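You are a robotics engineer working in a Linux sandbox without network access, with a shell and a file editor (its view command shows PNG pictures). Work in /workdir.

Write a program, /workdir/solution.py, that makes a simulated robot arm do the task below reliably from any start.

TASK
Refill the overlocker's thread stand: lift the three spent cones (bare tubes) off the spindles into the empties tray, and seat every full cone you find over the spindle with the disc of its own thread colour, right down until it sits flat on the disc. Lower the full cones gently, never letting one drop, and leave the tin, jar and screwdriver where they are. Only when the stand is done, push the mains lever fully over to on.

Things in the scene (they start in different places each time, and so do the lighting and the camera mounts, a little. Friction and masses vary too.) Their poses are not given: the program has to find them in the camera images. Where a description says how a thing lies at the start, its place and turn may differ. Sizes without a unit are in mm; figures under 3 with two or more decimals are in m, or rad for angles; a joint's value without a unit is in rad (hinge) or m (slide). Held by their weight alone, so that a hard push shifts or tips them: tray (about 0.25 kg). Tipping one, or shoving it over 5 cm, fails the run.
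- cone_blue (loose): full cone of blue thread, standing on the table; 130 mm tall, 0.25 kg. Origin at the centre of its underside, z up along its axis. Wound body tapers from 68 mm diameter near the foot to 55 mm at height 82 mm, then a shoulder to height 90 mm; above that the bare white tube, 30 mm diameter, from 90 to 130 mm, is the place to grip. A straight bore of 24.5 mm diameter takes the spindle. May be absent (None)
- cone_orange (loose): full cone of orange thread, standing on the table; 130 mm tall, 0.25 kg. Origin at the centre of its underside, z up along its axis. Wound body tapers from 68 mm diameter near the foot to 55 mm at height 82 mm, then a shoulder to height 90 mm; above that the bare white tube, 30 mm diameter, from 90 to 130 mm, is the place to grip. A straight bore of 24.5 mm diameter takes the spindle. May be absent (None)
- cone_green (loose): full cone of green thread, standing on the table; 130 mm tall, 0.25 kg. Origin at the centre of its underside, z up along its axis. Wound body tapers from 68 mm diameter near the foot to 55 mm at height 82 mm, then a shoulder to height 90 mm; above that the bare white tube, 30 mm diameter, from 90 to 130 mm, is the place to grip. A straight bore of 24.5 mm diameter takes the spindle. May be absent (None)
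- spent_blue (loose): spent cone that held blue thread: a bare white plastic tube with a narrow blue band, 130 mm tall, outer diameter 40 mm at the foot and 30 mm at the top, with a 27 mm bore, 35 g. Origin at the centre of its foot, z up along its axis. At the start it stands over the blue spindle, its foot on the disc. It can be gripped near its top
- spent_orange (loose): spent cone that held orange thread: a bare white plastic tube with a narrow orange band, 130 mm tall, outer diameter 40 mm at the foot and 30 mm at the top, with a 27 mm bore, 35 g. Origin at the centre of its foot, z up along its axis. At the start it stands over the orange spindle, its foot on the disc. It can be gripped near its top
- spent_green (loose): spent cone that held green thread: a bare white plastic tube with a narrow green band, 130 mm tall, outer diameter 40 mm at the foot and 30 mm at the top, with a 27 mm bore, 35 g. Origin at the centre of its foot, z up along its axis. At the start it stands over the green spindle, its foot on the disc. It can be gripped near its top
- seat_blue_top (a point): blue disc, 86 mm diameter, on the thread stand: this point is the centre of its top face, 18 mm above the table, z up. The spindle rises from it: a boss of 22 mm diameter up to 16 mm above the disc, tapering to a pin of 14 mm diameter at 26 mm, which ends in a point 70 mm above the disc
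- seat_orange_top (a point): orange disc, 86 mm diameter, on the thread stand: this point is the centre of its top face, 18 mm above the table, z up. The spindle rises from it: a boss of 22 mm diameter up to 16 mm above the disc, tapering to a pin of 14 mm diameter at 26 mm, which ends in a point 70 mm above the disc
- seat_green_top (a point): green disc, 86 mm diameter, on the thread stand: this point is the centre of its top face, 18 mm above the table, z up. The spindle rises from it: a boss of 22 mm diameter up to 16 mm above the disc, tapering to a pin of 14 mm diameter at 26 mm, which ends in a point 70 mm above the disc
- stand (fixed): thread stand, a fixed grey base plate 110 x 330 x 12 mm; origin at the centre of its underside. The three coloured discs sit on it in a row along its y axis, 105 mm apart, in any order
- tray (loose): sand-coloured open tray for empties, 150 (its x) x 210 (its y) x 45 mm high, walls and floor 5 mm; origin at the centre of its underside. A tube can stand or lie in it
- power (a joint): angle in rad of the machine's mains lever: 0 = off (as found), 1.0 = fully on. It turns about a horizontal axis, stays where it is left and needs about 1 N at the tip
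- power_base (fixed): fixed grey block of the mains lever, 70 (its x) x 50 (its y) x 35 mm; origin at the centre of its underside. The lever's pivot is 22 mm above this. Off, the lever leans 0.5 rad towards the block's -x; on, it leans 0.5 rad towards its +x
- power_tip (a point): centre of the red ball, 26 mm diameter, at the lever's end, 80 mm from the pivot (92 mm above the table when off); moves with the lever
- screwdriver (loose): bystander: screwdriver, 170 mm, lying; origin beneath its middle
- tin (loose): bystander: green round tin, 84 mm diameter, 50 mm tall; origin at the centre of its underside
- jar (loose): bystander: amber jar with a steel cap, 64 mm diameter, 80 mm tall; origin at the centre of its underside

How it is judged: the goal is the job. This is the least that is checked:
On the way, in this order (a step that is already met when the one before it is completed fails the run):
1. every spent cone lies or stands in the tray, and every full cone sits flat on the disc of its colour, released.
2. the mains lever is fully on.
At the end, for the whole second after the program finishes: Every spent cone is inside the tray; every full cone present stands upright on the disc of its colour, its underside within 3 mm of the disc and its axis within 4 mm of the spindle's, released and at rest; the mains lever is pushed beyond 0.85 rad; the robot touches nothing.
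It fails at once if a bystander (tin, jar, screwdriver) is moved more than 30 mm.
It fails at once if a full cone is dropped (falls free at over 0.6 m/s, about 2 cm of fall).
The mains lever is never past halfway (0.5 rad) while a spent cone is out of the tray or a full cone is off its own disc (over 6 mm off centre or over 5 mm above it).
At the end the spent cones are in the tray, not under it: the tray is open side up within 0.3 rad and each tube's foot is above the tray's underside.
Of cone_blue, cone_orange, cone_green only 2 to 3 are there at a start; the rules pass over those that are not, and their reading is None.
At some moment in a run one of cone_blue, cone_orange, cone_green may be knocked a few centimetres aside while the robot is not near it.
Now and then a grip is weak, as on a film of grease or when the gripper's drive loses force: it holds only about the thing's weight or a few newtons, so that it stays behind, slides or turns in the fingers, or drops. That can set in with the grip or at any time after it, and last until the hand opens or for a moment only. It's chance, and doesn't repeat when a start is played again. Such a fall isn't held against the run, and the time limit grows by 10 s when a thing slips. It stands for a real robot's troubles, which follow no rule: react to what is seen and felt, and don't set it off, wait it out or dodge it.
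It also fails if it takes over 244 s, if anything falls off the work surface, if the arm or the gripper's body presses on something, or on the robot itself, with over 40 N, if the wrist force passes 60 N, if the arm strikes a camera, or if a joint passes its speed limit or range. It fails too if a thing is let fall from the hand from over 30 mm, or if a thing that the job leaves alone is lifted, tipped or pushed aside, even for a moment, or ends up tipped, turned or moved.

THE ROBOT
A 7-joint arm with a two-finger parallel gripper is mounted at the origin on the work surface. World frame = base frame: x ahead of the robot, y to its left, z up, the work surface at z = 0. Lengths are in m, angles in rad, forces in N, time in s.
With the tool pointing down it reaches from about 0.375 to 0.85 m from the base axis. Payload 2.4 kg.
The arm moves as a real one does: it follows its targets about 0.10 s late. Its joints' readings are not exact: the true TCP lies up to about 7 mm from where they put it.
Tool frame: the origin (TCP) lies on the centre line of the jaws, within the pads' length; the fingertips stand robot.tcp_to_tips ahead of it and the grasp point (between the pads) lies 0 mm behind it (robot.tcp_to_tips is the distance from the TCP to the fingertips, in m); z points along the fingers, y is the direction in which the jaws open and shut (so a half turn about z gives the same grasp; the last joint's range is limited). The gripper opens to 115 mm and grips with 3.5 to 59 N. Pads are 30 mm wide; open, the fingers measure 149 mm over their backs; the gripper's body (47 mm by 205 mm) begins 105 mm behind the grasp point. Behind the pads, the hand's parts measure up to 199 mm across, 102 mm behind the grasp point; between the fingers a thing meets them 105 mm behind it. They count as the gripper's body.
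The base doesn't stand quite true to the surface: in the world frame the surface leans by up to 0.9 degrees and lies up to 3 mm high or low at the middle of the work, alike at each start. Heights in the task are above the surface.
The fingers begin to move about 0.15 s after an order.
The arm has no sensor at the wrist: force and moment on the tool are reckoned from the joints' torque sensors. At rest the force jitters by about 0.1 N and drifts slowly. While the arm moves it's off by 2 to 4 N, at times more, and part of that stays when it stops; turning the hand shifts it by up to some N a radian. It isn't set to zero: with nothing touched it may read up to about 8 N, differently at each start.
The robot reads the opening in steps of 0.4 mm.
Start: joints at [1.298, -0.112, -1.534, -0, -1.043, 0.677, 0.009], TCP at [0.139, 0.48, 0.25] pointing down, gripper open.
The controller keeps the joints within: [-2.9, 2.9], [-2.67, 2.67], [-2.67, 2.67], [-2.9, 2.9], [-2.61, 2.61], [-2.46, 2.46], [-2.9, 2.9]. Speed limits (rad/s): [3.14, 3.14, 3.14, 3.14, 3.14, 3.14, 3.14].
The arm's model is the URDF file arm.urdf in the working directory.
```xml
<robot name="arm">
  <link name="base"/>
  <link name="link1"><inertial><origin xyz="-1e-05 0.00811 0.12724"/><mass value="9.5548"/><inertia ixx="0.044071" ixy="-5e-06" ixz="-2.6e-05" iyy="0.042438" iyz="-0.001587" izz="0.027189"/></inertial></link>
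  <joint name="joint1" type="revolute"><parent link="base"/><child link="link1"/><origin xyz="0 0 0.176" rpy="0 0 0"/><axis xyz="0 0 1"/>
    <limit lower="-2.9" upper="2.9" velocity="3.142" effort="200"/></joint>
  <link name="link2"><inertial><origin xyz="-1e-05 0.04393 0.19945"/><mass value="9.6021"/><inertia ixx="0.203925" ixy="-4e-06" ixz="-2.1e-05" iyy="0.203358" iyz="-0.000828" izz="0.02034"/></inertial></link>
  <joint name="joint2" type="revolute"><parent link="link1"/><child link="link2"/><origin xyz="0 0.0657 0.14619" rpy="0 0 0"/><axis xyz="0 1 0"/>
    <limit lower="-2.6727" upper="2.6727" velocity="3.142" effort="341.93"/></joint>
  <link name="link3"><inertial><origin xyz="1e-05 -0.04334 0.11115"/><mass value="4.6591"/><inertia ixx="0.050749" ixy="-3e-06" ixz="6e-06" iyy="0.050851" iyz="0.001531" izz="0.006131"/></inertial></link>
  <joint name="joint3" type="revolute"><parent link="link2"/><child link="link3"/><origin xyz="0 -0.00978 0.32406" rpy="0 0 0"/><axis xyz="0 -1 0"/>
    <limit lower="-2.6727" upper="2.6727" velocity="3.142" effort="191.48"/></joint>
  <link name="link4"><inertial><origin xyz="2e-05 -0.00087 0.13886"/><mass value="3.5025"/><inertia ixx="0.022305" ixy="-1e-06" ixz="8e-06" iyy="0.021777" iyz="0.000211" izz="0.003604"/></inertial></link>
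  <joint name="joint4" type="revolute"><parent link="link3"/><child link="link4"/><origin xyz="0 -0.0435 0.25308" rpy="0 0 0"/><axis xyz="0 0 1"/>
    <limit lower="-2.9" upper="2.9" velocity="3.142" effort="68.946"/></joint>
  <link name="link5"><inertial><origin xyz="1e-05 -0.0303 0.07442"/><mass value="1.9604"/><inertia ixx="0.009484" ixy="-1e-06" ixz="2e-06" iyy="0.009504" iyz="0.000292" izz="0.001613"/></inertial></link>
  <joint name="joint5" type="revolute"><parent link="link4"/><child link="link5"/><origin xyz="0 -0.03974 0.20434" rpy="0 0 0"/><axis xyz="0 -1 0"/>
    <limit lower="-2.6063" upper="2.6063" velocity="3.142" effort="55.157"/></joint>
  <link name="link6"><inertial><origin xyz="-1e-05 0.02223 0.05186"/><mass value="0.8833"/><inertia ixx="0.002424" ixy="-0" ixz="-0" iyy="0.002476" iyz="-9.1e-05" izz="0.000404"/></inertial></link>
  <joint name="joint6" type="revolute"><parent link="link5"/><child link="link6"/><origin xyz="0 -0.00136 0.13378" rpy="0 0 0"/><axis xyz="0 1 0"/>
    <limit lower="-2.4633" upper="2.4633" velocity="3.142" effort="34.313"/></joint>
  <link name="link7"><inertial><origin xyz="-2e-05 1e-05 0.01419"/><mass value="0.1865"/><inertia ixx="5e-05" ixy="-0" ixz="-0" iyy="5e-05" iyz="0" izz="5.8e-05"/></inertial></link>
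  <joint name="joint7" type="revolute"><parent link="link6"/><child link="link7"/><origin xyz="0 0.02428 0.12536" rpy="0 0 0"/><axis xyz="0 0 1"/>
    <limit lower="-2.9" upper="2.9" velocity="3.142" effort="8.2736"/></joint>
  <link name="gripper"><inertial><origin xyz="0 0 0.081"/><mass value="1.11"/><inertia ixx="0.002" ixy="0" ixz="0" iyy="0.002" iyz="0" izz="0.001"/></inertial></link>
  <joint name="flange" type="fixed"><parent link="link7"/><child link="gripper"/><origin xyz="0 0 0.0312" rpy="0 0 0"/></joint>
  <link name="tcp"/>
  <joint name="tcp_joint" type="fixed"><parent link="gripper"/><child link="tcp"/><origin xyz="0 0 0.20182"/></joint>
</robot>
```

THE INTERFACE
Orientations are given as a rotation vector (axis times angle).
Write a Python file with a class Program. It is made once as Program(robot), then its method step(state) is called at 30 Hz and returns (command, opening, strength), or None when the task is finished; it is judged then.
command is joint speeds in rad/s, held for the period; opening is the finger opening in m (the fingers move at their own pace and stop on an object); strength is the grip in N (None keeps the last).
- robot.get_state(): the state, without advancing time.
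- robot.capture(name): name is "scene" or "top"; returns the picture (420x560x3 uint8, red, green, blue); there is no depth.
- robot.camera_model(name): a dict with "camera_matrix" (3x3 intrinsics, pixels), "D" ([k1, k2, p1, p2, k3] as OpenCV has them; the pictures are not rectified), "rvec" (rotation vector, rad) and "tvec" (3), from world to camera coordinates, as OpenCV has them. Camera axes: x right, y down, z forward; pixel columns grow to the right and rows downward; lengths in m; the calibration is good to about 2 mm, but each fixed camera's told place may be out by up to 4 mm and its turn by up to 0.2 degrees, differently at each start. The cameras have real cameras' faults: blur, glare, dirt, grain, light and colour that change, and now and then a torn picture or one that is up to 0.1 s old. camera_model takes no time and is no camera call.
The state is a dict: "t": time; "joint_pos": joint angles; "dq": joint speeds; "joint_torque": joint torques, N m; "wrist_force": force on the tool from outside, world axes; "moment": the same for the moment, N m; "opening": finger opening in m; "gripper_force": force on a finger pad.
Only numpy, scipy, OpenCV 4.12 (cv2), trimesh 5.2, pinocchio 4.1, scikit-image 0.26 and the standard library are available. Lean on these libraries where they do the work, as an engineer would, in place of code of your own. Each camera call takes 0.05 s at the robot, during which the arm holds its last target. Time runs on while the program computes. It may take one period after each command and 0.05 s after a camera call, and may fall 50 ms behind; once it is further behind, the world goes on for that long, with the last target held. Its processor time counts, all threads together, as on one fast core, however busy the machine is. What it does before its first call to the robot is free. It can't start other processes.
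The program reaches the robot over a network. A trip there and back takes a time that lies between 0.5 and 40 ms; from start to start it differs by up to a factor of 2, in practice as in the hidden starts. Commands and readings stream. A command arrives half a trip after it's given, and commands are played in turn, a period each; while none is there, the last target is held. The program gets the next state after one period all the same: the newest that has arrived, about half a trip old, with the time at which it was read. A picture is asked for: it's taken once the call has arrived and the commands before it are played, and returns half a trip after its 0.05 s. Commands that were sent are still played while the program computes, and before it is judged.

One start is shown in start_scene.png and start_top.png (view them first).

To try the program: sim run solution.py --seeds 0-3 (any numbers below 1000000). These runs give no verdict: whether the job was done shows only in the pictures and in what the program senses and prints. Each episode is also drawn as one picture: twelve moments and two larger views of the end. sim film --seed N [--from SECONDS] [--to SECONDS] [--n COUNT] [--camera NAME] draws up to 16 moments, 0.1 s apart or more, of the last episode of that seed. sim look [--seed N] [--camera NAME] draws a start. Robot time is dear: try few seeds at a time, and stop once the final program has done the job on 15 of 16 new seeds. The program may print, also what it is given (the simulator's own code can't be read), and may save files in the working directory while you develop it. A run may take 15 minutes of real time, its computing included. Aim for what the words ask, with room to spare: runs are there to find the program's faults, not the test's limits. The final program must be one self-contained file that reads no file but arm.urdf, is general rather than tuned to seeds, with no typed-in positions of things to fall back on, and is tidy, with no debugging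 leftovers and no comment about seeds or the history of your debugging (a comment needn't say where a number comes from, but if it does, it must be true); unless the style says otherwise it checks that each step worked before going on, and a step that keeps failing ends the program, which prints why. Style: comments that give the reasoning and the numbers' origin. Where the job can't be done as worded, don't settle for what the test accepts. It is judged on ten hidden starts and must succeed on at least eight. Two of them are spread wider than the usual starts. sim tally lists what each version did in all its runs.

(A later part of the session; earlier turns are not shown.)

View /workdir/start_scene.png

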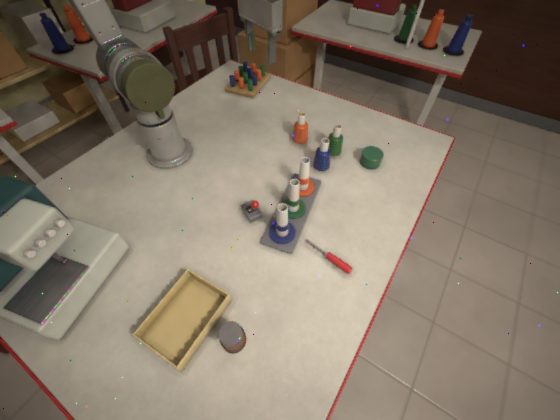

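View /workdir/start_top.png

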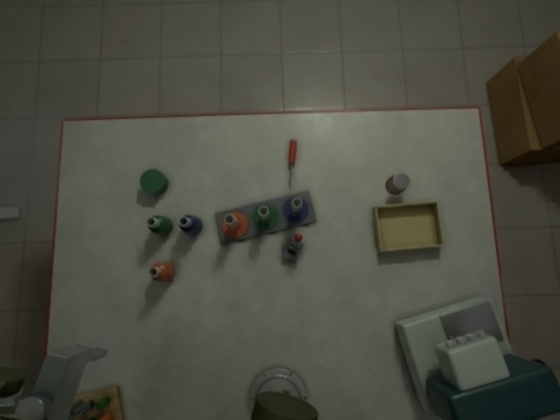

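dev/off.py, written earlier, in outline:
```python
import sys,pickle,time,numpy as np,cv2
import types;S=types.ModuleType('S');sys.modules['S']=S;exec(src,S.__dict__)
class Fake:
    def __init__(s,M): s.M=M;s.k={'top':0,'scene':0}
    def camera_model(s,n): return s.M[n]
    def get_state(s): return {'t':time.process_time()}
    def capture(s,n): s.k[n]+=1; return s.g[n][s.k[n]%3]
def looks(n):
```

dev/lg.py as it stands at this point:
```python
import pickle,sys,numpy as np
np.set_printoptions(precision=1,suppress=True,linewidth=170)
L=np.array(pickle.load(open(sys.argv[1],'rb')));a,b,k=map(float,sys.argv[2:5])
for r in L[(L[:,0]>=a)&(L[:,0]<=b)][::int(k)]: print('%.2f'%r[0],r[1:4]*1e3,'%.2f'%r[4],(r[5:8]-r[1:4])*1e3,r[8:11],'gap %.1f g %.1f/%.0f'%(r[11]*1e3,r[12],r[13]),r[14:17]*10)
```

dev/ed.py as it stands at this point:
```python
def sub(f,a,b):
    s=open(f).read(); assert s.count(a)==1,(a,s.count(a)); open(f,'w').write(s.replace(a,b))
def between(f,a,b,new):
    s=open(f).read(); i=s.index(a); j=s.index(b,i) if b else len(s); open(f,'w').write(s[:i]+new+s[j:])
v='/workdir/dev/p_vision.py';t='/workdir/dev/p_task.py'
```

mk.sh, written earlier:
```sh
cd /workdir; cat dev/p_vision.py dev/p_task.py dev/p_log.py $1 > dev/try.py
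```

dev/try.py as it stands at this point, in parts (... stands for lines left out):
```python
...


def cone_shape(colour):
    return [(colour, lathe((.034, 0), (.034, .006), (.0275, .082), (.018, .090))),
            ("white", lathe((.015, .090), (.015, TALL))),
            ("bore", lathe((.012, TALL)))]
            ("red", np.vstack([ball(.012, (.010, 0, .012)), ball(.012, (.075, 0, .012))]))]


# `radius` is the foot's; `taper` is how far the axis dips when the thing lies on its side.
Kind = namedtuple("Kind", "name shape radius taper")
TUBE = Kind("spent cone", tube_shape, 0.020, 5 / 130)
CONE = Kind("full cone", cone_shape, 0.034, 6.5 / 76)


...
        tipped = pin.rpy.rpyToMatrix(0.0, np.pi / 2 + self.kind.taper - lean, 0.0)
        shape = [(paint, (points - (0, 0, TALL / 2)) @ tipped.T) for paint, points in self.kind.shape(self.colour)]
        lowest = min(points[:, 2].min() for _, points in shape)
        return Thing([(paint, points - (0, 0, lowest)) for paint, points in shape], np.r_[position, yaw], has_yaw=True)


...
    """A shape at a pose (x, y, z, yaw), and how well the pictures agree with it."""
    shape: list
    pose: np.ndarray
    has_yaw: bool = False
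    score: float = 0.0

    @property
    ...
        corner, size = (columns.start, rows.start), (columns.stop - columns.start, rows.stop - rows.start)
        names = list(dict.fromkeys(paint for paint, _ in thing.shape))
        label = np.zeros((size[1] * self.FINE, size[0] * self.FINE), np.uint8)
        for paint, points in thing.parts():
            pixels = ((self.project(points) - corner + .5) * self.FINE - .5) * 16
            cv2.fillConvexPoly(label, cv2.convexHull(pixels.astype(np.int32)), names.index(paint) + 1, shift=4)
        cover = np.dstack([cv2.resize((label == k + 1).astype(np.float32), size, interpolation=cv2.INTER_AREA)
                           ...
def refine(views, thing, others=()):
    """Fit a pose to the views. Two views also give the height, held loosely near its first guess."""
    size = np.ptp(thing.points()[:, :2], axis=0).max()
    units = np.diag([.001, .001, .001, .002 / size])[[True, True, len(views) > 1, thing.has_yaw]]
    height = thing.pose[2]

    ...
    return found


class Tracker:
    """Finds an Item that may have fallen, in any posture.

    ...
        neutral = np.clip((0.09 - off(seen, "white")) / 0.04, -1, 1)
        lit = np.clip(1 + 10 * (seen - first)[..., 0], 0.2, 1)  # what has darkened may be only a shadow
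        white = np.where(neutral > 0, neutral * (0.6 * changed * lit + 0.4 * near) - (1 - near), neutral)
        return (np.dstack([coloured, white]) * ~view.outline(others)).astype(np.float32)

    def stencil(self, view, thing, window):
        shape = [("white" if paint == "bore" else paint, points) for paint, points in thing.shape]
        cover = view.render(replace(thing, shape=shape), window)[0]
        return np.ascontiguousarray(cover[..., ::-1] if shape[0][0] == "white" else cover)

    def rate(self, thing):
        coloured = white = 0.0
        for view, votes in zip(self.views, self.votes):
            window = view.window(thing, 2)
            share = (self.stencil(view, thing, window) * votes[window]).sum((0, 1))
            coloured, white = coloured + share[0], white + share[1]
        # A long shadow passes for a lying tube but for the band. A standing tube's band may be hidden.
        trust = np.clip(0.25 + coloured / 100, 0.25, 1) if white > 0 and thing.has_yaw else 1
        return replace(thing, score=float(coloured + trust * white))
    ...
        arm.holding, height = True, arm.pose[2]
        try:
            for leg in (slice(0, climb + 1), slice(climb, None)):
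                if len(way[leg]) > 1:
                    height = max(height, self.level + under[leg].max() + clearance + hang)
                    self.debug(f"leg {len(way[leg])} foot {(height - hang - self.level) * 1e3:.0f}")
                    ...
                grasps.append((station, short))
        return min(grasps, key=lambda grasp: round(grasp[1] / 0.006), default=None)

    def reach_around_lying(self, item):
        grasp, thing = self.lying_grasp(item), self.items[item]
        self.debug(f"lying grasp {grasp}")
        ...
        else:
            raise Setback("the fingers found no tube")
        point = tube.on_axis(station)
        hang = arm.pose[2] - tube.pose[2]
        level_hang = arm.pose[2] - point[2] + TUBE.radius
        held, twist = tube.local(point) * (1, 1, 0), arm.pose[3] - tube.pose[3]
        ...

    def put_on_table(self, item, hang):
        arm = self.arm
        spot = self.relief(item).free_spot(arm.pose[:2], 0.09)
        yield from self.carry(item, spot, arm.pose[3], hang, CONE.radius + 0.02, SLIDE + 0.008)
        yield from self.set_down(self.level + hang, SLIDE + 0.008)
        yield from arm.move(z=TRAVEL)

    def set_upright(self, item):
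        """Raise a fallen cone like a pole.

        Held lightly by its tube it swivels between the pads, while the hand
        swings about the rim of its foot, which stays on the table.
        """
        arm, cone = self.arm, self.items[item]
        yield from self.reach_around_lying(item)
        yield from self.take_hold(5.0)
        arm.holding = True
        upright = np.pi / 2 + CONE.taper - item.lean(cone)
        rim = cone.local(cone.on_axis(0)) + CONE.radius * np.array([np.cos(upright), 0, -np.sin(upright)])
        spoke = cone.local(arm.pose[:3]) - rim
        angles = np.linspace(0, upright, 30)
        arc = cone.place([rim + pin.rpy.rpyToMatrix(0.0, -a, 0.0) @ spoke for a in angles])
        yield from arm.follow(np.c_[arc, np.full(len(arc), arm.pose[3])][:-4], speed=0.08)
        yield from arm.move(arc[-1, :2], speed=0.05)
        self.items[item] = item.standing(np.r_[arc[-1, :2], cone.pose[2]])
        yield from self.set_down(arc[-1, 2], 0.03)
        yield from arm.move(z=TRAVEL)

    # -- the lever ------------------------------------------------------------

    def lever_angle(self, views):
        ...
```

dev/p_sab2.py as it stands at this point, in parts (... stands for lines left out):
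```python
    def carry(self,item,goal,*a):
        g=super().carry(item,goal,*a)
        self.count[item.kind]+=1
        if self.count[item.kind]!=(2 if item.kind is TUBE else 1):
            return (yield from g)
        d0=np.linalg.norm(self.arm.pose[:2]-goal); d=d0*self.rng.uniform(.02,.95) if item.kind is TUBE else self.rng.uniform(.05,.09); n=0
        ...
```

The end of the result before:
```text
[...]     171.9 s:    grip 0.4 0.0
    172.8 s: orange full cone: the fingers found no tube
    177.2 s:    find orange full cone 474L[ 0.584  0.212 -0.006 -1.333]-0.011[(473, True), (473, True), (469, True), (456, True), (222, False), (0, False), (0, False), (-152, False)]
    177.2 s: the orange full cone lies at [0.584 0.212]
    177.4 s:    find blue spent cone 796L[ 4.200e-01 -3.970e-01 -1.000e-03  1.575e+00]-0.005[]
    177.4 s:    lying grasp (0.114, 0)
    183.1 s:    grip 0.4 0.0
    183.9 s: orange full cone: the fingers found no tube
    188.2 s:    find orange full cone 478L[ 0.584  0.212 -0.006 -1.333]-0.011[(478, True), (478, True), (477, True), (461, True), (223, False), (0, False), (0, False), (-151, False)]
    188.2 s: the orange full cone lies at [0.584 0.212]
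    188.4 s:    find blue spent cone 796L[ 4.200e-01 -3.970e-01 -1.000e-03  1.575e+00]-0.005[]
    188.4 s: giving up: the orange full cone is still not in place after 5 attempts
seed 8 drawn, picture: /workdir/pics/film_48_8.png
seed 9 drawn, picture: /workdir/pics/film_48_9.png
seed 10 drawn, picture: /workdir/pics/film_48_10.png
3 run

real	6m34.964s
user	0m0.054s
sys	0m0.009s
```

```bash
cd /workdir; cat > dev/pl2.py <<'E'
from off import *
rows=[]
for a in sys.argv[1:]:
    n,i,x,y=a.split(',');L,M=looks(n);g=L[int(i)];row=[]
    for c in ('top','scene'):
        v=S.View(M[c],g[c],np.zeros(3));o=v.project([float(x),float(y),.04]).astype(int)-45
        im=cv2.undistort(np.median(g[c],0).astype(np.uint8),v.K,M[c]['D']);im=np.clip(S.relative_to_table(im)*190,0,255).astype(np.uint8)
        row.append(cv2.resize(im[o[1]:o[1]+90,o[0]:o[0]+90,::-1],None,fx=4,fy=4,interpolation=cv2.INTER_CUBIC))
    rows.append(np.hstack(row))
rows+=[rows[0]*0]*(len(rows)%2)
cv2.imwrite('/workdir/pics/b.png',np.vstack([np.hstack(rows[i:i+2]) for i in range(0,len(rows),2)]))
E
python3 dev/pl2.py -0.06485,4,.66,.27 -0.06485,5,.66,.27 -0.06485,6,.66,.27  -0.02174,3,.54,-.2 -0.06221,4,.58,.21; python3 dev/lg.py data/log_-0.06485.pkl 105.5 112 6;python3 dev/lg.py data/log_-0.06485.pkl 119.5 124.2 6; sim film --seed 8 --from 106 --to 124 --n 12
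```

View /workdir/pics/b.png

```text
105.50 [669.  323.6  18.3] -1.74 [ 0.2 -0.1 -0.2] [-0.1 -0.3 -0. ] gap 40.2 g 0.0/5 [ 0.1  0.1 -0.2]
105.70 [669.  323.6  18.3] -1.74 [ 0.1 -0.1 -0.3] [-0.1 -0.7 -1. ] gap 29.6 g 5.0/5 [-0.3  0.4 -0.3]
105.90 [669.  323.6  18.3] -1.74 [ 0.1 -0.1 -0.3] [-0.2 -0.6 -0.9] gap 29.6 g 5.0/5 [-0.2  0.4 -0.3]
106.10 [669.  323.6  18.6] -1.74 [ 0.1 -0.1 -0.8] [-0.1 -0.5 -1. ] gap 29.6 g 5.0/5 [-0.3  0.5 -0.4]
106.30 [668.5 320.6  29.8] -1.74 [  0.4   2.5 -11.4] [ 0.2  0.2 -2.5] gap 29.6 g 5.0/5 [ 0.8 -0.  -0.1]
106.50 [667.5 315.   44.6] -1.74 [ 1.7  3.4 -8.4] [ 0.3 -0.3 -0.9] gap 29.6 g 5.0/5 [-0.3  0.4 -0.5]
106.70 [666.2 307.3  58.5] -1.74 [ 3.1  5.  -5. ] [ 0.8 -1.2  0.4] gap 29.6 g 5.0/5 [ 0.7 -0.4 -1.4]
106.90 [664.6 298.   71.3] -1.74 [ 2.   5.4 -5.5] [ 0.5 -0.8 -0.1] gap 29.6 g 5.0/5 [ 1.2 -0.7 -0.9]
107.10 [662.8 287.1  82.7] -1.74 [ 1.6  6.  -5.1] [0.7 1.3 0.3] gap 29.6 g 5.0/5 [ 1.5 -0.8  0.2]
107.30 [660.6 274.7  92.5] -1.74 [ 1.6  6.6 -4.4] [ 0.2  0.2 -0. ] gap 29.6 g 5.0/5 [ 1.2 -0.4 -0. ]
107.50 [658.3 261.2 100.6] -1.74 [ 1.2  6.9 -3.5] [-0.2  0.6 -0.1] gap 29.6 g 5.0/5 [ 1.2 -0.6  0.5]
107.70 [655.8 246.7 106.7] -1.74 [ 0.4  7.1 -2.5] [-0.5  0.6  1.3] gap 29.6 g 5.0/5 [ 2.  -0.6  0.4]
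107.90 [653.2 231.6 110.8] -1.74 [ 1.4  8.4 -1.2] [-1.   2.8  2.7] gap 29.6 g 5.0/5 [ 7.2  2.5 -0.1]
108.10 [650.6 216.  112.8] -1.74 [ 2.5 10.6  2.2] [-2.3  5.   9. ] gap 29.6 g 5.0/5 [12.8  4.4 -0.5]
108.30 [648.3 202.8 112.9] -1.74 [1.3 7.6 2.9] [-3.   3.6  9.7] gap 29.6 g 5.0/5 [11.   5.5 -0.5]
108.50 [648.  201.  112.9] -1.74 [0.1 1.7 3. ] [-2.2  3.1 10.3] gap 30.0 g 5.0/5 [10.2  5.8 -1.2]
108.70 [646.7 193.1 112.9] -1.74 [0.7 6.3 2.5] [-2.3  3.9  9.9] gap 30.0 g 5.0/5 [ 9.9  5.6 -0.4]
108.90 [645.1 183.8 112.9] -1.74 [0.7 5.9 2.7] [-2.3  2.9  9.9] gap 30.0 g 5.0/5 [ 8.   5.7 -0.4]
109.10 [643.7 176.  112.9] -1.74 [0.3 4.  2.7] [-1.5  1.3 10.4] gap 30.0 g 5.0/5 [ 6.6  5.  -1.1]
109.30 [643.6 175.3 112.9] -1.74 [0.8 0.9 3.1] [-1.7  3.5  9.5] gap 30.0 g 5.0/5 [8.8 3.7 0. ]
109.50 [643.6 175.3 116.1] -1.74 [ 0.8  0.9 -0.2] [-1.6  3.6  9.9] gap 30.0 g 5.0/5 [8.8 3.6 0.1]
109.70 [643.6 175.3 115.6] -1.74 [0.4 0.3 0.6] [-0.3  2.5  4.4] gap 30.0 g 5.0/5 [5.8 0.4 0.2]
109.90 [643.6 175.3 112.6] -1.74 [0.4 0.4 3.6] [-0.2  2.4  4.5] gap 30.0 g 5.0/5 [5.8 0.1 0.2]
110.10 [643.6 175.3 109.6] -1.74 [0.6 0.9 6.2] [-1.4  4.1 10.1] gap 30.0 g 5.0/5 [9.1 3.1 0.2]
110.30 [643.6 175.3 106.6] -1.74 [-0.4  0.5  5.6] [-1.3  2.1 10.2] gap 30.0 g 5.0/5 [ 7.4  3.4 -0.6]
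110.50 [643.6 175.3 103.6] -1.74 [-0.9  0.3  5.6] [-1.6  2.5  9.7] gap 30.0 g 5.0/5 [ 6.2  4.7 -0.3]
110.70 [643.6 175.3 100.6] -1.74 [-1.3  0.1  5.5] [-1.3  3.3 10.2] gap 30.0 g 5.0/5 [6.  4.9 0. ]
110.90 [643.6 175.3  97.6] -1.74 [-1.3  0.1  5.5] [-2.2  1.8 10.7] gap 30.0 g 5.0/5 [ 6.5  4.7 -0.4]
111.10 [643.6 175.3  96.1] -1.74 [-1.3  0.1  4. ] [-2.7  1.3 10.3] gap 30.0 g 5.0/5 [ 6.4  4.5 -0.3]
111.30 [643.6 175.3  96.1] -1.74 [-1.3  0.1  3.6] [-2.4  0.9  9.9] gap 30.0 g 5.0/5 [ 6.   4.5 -0.6]
111.50 [643.6 175.3  96.1] -1.74 [-1.2 -0.9  1.6] [-1.9 -1.   4.4] gap 35.9 g 1.9/5 [ 0.2  2.6 -0.6]
111.70 [643.6 175.3  96.1] -1.74 [ 0.1 -0.5  1. ] [-0.  -0.5  5.5] gap 46.8 g 2.4/5 [ 0.4  0.1 -0.8]
111.90 [643.6 175.3  96.6] -1.74 [ 0.7 -0.4  0.4] [-0.5 -0.1  7.1] gap 48.0 g 2.9/5 [ 0.7 -0.1 -0.6]
119.50 [643.8 177.5 112.7] -2.09 [ 0.3 -0.2  3.5] [-0.8  0.3  2. ] gap 62.0 g 0.0/5 [ 0.7 -1.8  0.6]
119.70 [643.8 177.5 111. ] -2.09 [-0.3 -0.3 -0.4] [-0.   1.5  0.5] gap 62.0 g 0.0/5 [ 0.3 -0.7  1.3]
119.90 [643.8 177.5 111. ] -2.09 [ 0.1 -0.2 -0.3] [-0.3  1.2  0.6] gap 62.0 g 0.0/22 [ 0.2 -0.8  1.1]
120.10 [643.8 177.5 111. ] -2.09 [ 0.1 -0.2 -0.2] [-0.2  0.8  1.3] gap 54.2 g 0.1/22 [ 0.6 -0.8  0.6]
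120.30 [643.8 177.5 111. ] -2.09 [ 0.1  0.1 -0.1] [-0.5  1.1  1.3] gap 42.1 g 0.3/22 [1.3 0.  0.5]
120.50 [643.8 177.5 111. ] -2.09 [ 0.2  0.1 -0. ] [-1.2  0.8  2.9] gap 30.0 g 12.6/22 [ 0.6 -2.2  0.7]
120.70 [643.8 177.5 111. ] -2.09 [0.6 0.2 0.1] [-0.5  0.8  1.6] gap 29.6 g 21.5/22 [ 0.3 -1.8  0.8]
120.90 [643.8 177.5 111. ] -2.09 [0.6 0.2 0. ] [-0.6  0.9  1.7] gap 29.6 g 21.5/22 [ 0.2 -1.8  0.9]
121.10 [643.8 177.5 111. ] -2.09 [ 0.   0.2 -0.2] [-1.9  1.2  0.2] gap 32.0 g 0.2/22 [0.6 0.6 1.4]
121.30 [643.8 177.5 111. ] -2.09 [ 0.4  0.1 -0.1] [-0.6  0.6  0.6] gap 43.7 g 0.0/22 [ 0.1 -0.4  0.6]
121.50 [643.8 177.5 111. ] -2.09 [ 0.4  0.1 -0.1] [0.  0.7 0.6] gap 53.4 g 0.0/22 [ 0.2 -0.7  0.6]
121.70 [643.8 177.5 111. ] -2.10 [ 0.4  0.1 -0.1] [-0.2  0.7  0.2] gap 53.8 g 0.0/22 [-0.1 -0.2  0.7]
121.90 [643.8 177.5 111. ] -2.29 [ 0.3  0.1 -0.1] [-0.3  1.3  0.2] gap 53.8 g 0.0/22 [-0.  -0.2  1.3]
122.10 [643.8 177.5 111. ] -2.64 [ 0.3  0.1 -0.1] [-1.4  1.7  1.3] gap 53.8 g 0.1/22 [ 0.  -0.4  1.6]
122.30 [643.8 177.5 111. ] -2.99 [ 0.2  0.3 -0.1] [-1.9  1.4 -0.1] gap 53.8 g 0.3/22 [1.3 1.1 0.7]
122.50 [643.8 177.5 111. ] -3.34 [ 0.2  0.2 -0.2] [-1.1  4.2  1.2] gap 53.8 g 0.1/22 [-0.4 -0.6  2.4]
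122.70 [643.8 177.5 111. ] -3.62 [ 0.2  0.2 -0.2] [-0.9  4.8  0.4] gap 53.8 g 0.1/22 [-0.   0.1  1.8]
122.90 [643.8 177.5 111. ] -3.66 [ 0.2  0.1 -0.2] [0.4 4.7 0.1] gap 53.8 g 0.0/22 [-0.7  0.3  2.3]
123.10 [643.8 177.5 111. ] -3.66 [ 0.3  0.2 -0.2] [0.3 5.9 0.3] gap 51.5 g 0.0/22 [-0.5 -0.1  2.7]
123.30 [643.8 177.5 111. ] -3.66 [ 0.3  0.1 -0.2] [0.4 5.7 0.6] gap 39.8 g 0.0/22 [-1.  -0.1  2.6]
123.50 [643.8 177.5 111. ] -3.66 [ 0.3  0.1 -0.2] [-0.1  5.6  0.8] gap 28.1 g 0.0/22 [-1.  -0.   2.3]
123.70 [643.8 177.5 111. ] -3.66 [ 0.3  0.1 -0.2] [-0.1  5.8  0.8] gap 16.0 g 0.1/22 [-1.   0.1  2.3]
123.90 [643.8 177.5 111. ] -3.66 [ 0.3  0.1 -0.2] [-0.1  5.4  0.7] gap 3.9 g 0.0/22 [-1.1 -0.   2.1]
124.10 [643.8 177.5 111. ] -3.66 [ 0.3  0.1 -0.2] [-0.3  5.4  0.7] gap 0.4 g 0.0/22 [-1.3 -0.1  2. ]
picture: /workdir/pics/part_4_8.png
```

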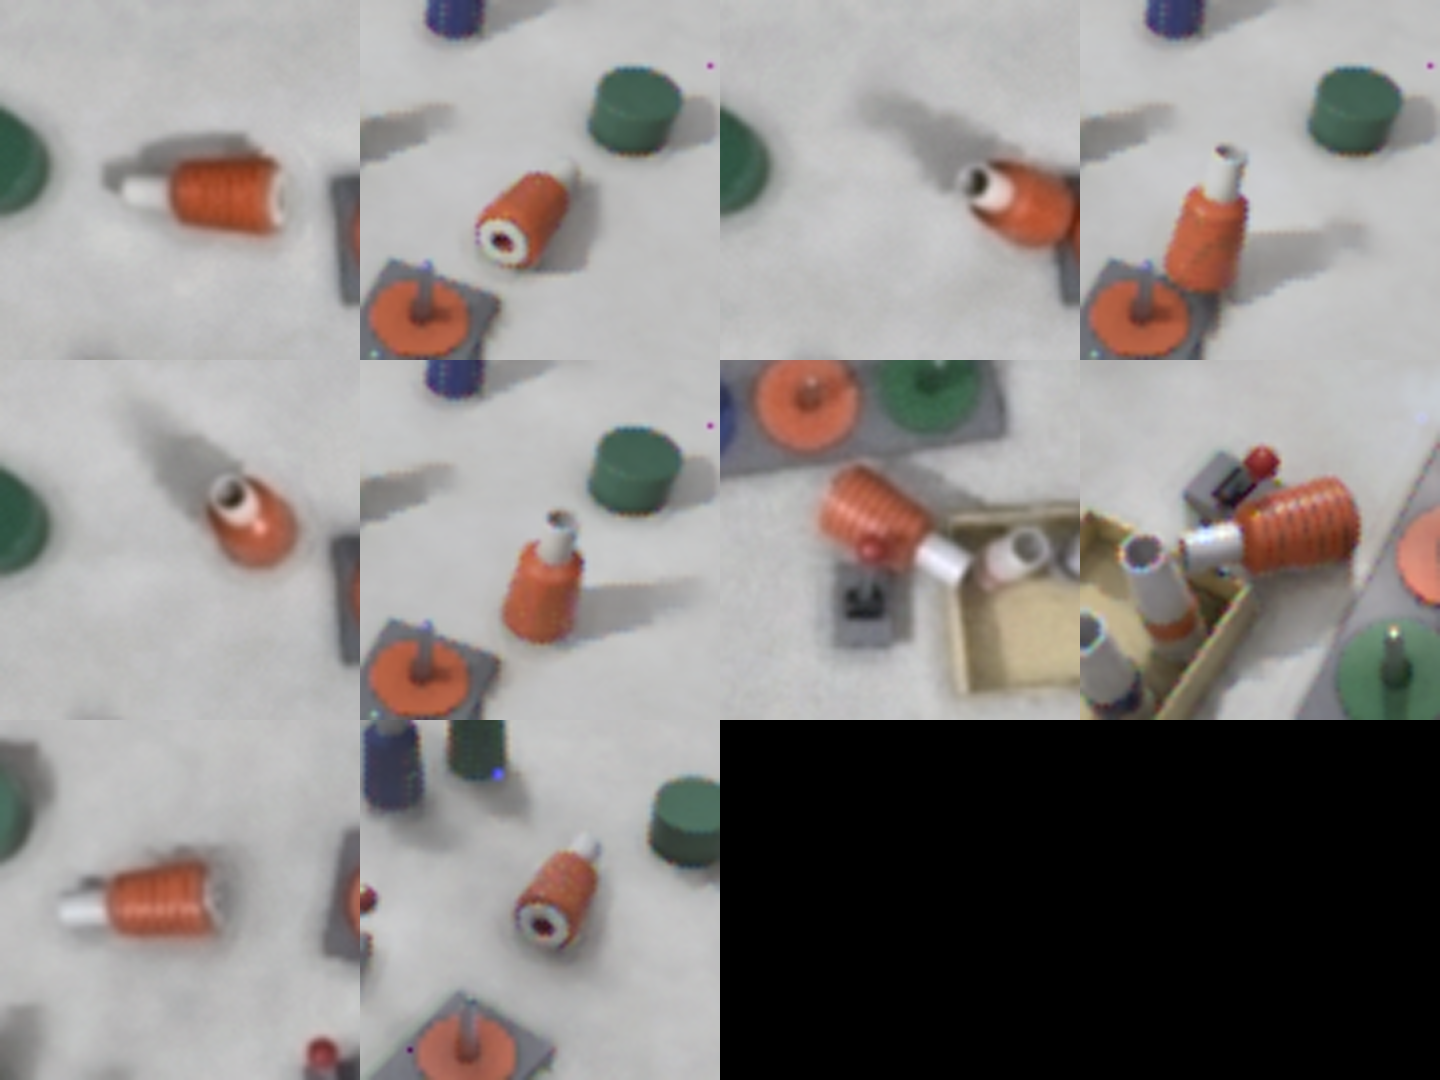

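```bash
cd /workdir/dev; python3 - <<'E'
from ed import *
import re
sub(v,'''    return [(colour, lathe((.034, 0), (.034, .006)''','''    return [("white", lathe((.029, 0))),  # the underside, which shows once it has fallen over
            (colour, lathe((.034, 0), (.034, .006)''')
sub(v,'''        return Thing([(paint, points - (0, 0, lowest)) for paint, points in shape], np.r_[position, yaw], has_yaw=True)''',
'''        shape = [(paint, points - (0, 0, lowest)) for paint, points in shape]
        return Thing(shape, np.r_[position, yaw], has_yaw=True, fallen=True)''')
sub(v,"    has_yaw: bool = False\n","    has_yaw: bool = False  # False for what is round\n    fallen: bool = False\n")
sub(v,'''        for paint, points in thing.parts():
            pixels = (''','''        parts = thing.parts()
        if thing.fallen:  # either end may be the nearer one
            parts.sort(key=lambda part: -np.linalg.norm(part[1].mean(0) - self.centre))
        for paint, points in parts:
            pixels = (''')
sub(v,'''        cover = view.render(replace(thing, shape=shape), window)[0]
        return np.ascontiguousarray(cover[..., ::-1] if shape[0][0] == "white" else cover)
''','''        return view.render(replace(thing, shape=shape), window)[0]
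''')
sub(v,'''    def stencil(self, view, thing, window):
''','''    def stencil(self, view, thing, window):
        """The pixels' shares of white and of colour."""
''')
sub(v,"np.dstack([coloured, white])","np.dstack([white, coloured])")
sub(v,"coloured, white = coloured + share[0], white + share[1]","white, coloured = white + share[0], coloured + share[1]")
s=open(v).read();i=s.index('class Tracker');s=s[:i]+s[i:].replace('thing.has_yaw','thing.fallen');open(v,'w').write(s)
s=open(t).read().replace('.has_yaw','.fallen');open(t,'w').write(s)
sub(v,'''# `radius` is the foot's; `taper` is how far the axis dips when the thing lies on its side.
Kind = namedtuple("Kind", "name shape radius taper")
TUBE = Kind("spent cone", tube_shape, 0.020, 5 / 130)
CONE = Kind("full cone", cone_shape, 0.034, 6.5 / 76)''','''# `radius` is the foot's; `taper` is how far the axis dips when the thing lies on its side;
# `mark` is the middle of its coloured part, from the foot.
Kind = namedtuple("Kind", "name shape radius taper mark")
TUBE = Kind("spent cone", tube_shape, 0.020, 5 / 130, BAND)
CONE = Kind("full cone", cone_shape, 0.034, 6.5 / 76, 0.045)''')
between(t,'    def reach_around_lying','        hang = arm.pose[2] - tube.pose[2]','''    def grip_fallen(self, item, strength):
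        """Grip a fallen Item across its tube; returns the point of its axis that is held.

        The cameras see its coloured part well, but may take a shadow for the white end.
        Touch tells: the wrong way round, the fingers find the thick foot or nothing.
        """
        for _ in range(2):
            grasp, thing = self.lying_grasp(item), self.items[item]
            self.debug(f"lying grasp {grasp}")
            if grasp is None:
                raise Setback("it lies too close to something for the fingers to get around it")
            station, short = grasp
            point = thing.on_axis(station)
            yield from self.hover(point[:2], handy_yaw(point, thing.pose[3]), AROUND)
            yield from self.reach_down(point[2] + short, point[2] + 0.030)
            thickness = 0.040 - 0.010 * (station - 0.015) / TALL  # at the pads' edge nearer the foot
            if (yield from self.grip(strength, thickness + 0.003)):
                return point
            mirrored = np.r_[2 * thing.on_axis(item.kind.mark)[:2] - thing.xy, thing.pose[2]]
            self.items[item] = item.lying(mirrored, thing.pose[3] + np.pi)
        raise Setback("the fingers found no tube")

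    def lay_in_tray(self, item):
        """Pick up a tube that has fallen over and lay it along the tray."""
        point = yield from self.grip_fallen(item, 10.0)  # light, so that a leaning tube swivels level when put down
        arm, tube = self.arm, self.items[item]
''')
between(t,'    def set_upright','    # -- the lever','''    def set_upright(self, item):
        """Stand a fallen cone up again.

        Held lightly by the end of its tube, it swivels between the pads and hangs
        upright. Its foot meanwhile drags only over the place where it lay.
        """
        point = yield from self.grip_fallen(item, 5.0)  # friction is about 1, so this holds four times its weight
        arm, cone = self.arm, self.items[item]
        hang = np.linalg.norm(point - cone.on_axis(0))
        arm.holding = True
        yield from arm.follow([arm.pose + (0, 0, 0.03, 0), np.r_[cone.xy, cone.pose[2] + hang + 0.02, arm.pose[3]]], 0.08)
        yield from arm.wait(0.4)  # for the swing to die down
        arm.strength = 22.0
        yield from self.put_on_table(item, hang)

''')
sub(t,"free_spot(arm.pose[:2], 0.09)","free_spot(arm.pose[:2], 0.08)")
sub(t,"        yield from self.set_down(self.level + hang, SLIDE + 0.008)\n","        yield from self.set_down(self.level + hang, SLIDE + 0.008)\n")
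sub(t,"        arm.strength = 22.0\n","")
sub(t,'''        if len(way[leg]) > 1:''','''        if len(way[leg]) > 1:''')
sub('p_sab2.py',"!=(2 if item.kind is TUBE else 1)","!=(0 if item.kind is TUBE else 1)")
E
cd ..; sh dev/mk.sh dev/p_sab2.py; time sim run dev/try.py --seeds 10-12 > data/run.log; grep -v "cone 0\.[5-9]\|leg \|tray 0\|grip 31\|grip 29.6 22" data/run.log
```

```text
seed 10: ran (166.92 s, 10.58 s of it while the program computed)
  peaks (forces smoothed over 0.04 s; joint_speed as a share of its limit): {'wrist_N': 13.92, 'joint_speed': 0.56}
  printed:
    data/log_-0.06221.pkl
      5.6 s: discs: green, blue, orange; full cones: blue, orange, green
     10.5 s:    height -5.6
     21.0 s:    set down True 2.2 gap 31.6
     32.5 s:    set down True 2.2 gap 31.2
     46.6 s:    set down True 3.7 gap 31.2
     53.0 s:    probe gap 14.0 push -6.8 [-2.1 -1.6]
     56.4 s:    probe gap 14.0 push 6.9 [-3.7  0.5]
     72.4 s: orange full cone: TEST DROP
     76.3 s:    find orange full cone 593L[ 0.567  0.219 -0.006  1.435]-0.011[(593, True), (486, True), (485, True), (235, False), (-2, False), (-53, False), (-337, False), (-361, False)]
     76.3 s: the orange full cone lies at [0.567 0.219]
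     76.3 s:    lying grasp (0.114, 0)
     81.5 s:    grip 30.0 5.0
     86.2 s:    set down True 7.9 gap 29.6
    105.8 s:    seat False True 2.3 xy [ 0.7 -0.2] f [-0.6  0.6 11. ]
    127.7 s:    seat False True 1.2 xy [ 0.6 -0.5] f [-1.9 -0.8  9.6]
    149.7 s:    seat False True 3.2 xy [ 0.4 -0.3] f [-2.3  0.7 10.3]
    154.1 s: the stand is done
    154.2 s:    ball 0.79
    165.6 s:    ball 0.81
    165.6 s:    lever 0.01 -> 0.98 push [ 0.7  6.4 12. ] aside 5.9
    165.6 s: the machine is on
seed 11: ran (170.4 s, 10.6 s of it while the program computed)
  peaks (forces smoothed over 0.04 s; joint_speed as a share of its limit): {'wrist_N': 11.96, 'joint_speed': 0.63}
  printed:
    data/log_-0.01725.pkl
      5.3 s: discs: green, blue, orange; full cones: blue, orange, green
     10.0 s:    height -7.3
     22.6 s:    set down True 0.0 gap 31.2
     36.4 s:    set down True 0.2 gap 31.2
     51.9 s:    set down True 1.8 gap 31.2
     58.7 s:    probe gap 14.0 push 7.6 [1.9 2.6]
     62.1 s:    probe gap 14.0 push 1.9 [1.5 2.9]
     77.5 s: blue full cone: TEST DROP
     80.5 s:    blue full cone 0.38 [ 10.1 -17.1  15.9   0. ]
     81.3 s:    find blue full cone 552L[ 0.508  0.272 -0.013  1.684]-0.012[(534, True), (491, True), (491, True), (279, False), (23, False), (-7, False), (-272, False), (-379, False)]
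     81.3 s: the blue full cone lies at [0.508 0.272]
     97.2 s:    seat False True 4.4 xy [0.8 0. ] f [-0.7 -1.9  9.6]
    101.5 s:    find blue full cone 583L[ 0.505  0.27  -0.007  1.725]-0.011[]
    101.5 s:    lying grasp (0.114, 0)
    106.5 s:    grip 30.0 5.0
    111.2 s:    set down True 8.3 gap 29.6
    130.8 s:    seat False True 0.5 xy [ 0.8 -0.1] f [-1.4  0.3 10.9]
    153.4 s:    seat False True 1.7 xy [ 0.4 -0.1] f [-3.   1.4 11.7]
    157.6 s: the stand is done
    157.7 s:    ball 0.84
    169.1 s:    ball 0.79
    169.1 s:    lever 0.01 -> 0.98 push [ 3.2 -2.8 11.2] aside -0.8
    169.1 s: the machine is on
seed 12: ran (167.37 s, 10.51 s of it while the program computed)
  peaks (forces smoothed over 0.04 s; joint_speed as a share of its limit): {'wrist_N': 12.31, 'joint_speed': 0.56}
  printed:
    data/log_-0.04522.pkl
      5.6 s: discs: blue, orange, green; full cones: blue, orange, green
     10.3 s:    height -6.6
     20.7 s:    set down True 8.2 gap 31.2
     33.5 s:    set down True 8.6 gap 31.2
     47.4 s:    set down True 9.9 gap 31.2
     53.8 s:    probe gap 13.6 push -4.1 [-1.  -1.1]
     57.2 s:    probe gap 14.0 push 8.8 [-3.6  1.3]
     61.5 s:    green spent cone 0.43 [-1.6  1.1 -4.7  0. ]
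     73.0 s: orange full cone: TEST DROP
     75.7 s:    green spent cone 0.43 [ 0.2 -0.3  0.5  0. ]
     76.9 s:    find orange full cone 824L[ 0.458  0.072 -0.007 -2.993]-0.011[(824, True), (663, True), (663, True), (281, False), (9, False), (-54, False), (-347, False), (-454, False)]
     76.9 s: the orange full cone lies at [0.458 0.072]
     76.9 s:    lying grasp (0.114, np.float64(0.005538798448040158))
     81.9 s:    grip 30.0 5.0
     87.5 s:    set down True 13.8 gap 29.6
    107.1 s:    seat False True -1.0 xy [0.6 0.1] f [-1.9  1.   9.9]
    111.1 s:    green spent cone 0.48 [ 2.6 -0.7  2.6  0. ]
    129.8 s:    seat False True 1.9 xy [0.7 0. ] f [-2.3  0.5 10.1]
    150.3 s:    seat False True -2.9 xy [ 0.7 -0.2] f [-2.2 -0.4 11.1]
    154.2 s:    green spent cone 0.49 [ 0.1  0.2 -0.1  0. ]
    154.4 s: the stand is done
    154.5 s:    ball 0.84
    166.1 s:    ball 0.87
    166.1 s:    lever 0.01 -> 0.97 push [ 1.4 -3.7 13.5] aside -5.8
    166.1 s: the machine is on
seed 10 drawn, picture: /workdir/pics/film_51_10.png
seed 11 drawn, picture: /workdir/pics/film_51_11.png
seed 12 drawn, picture: /workdir/pics/film_51_12.png
3 run

real	5m5.105s
user	0m0.049s
sys	0m0.013s
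```

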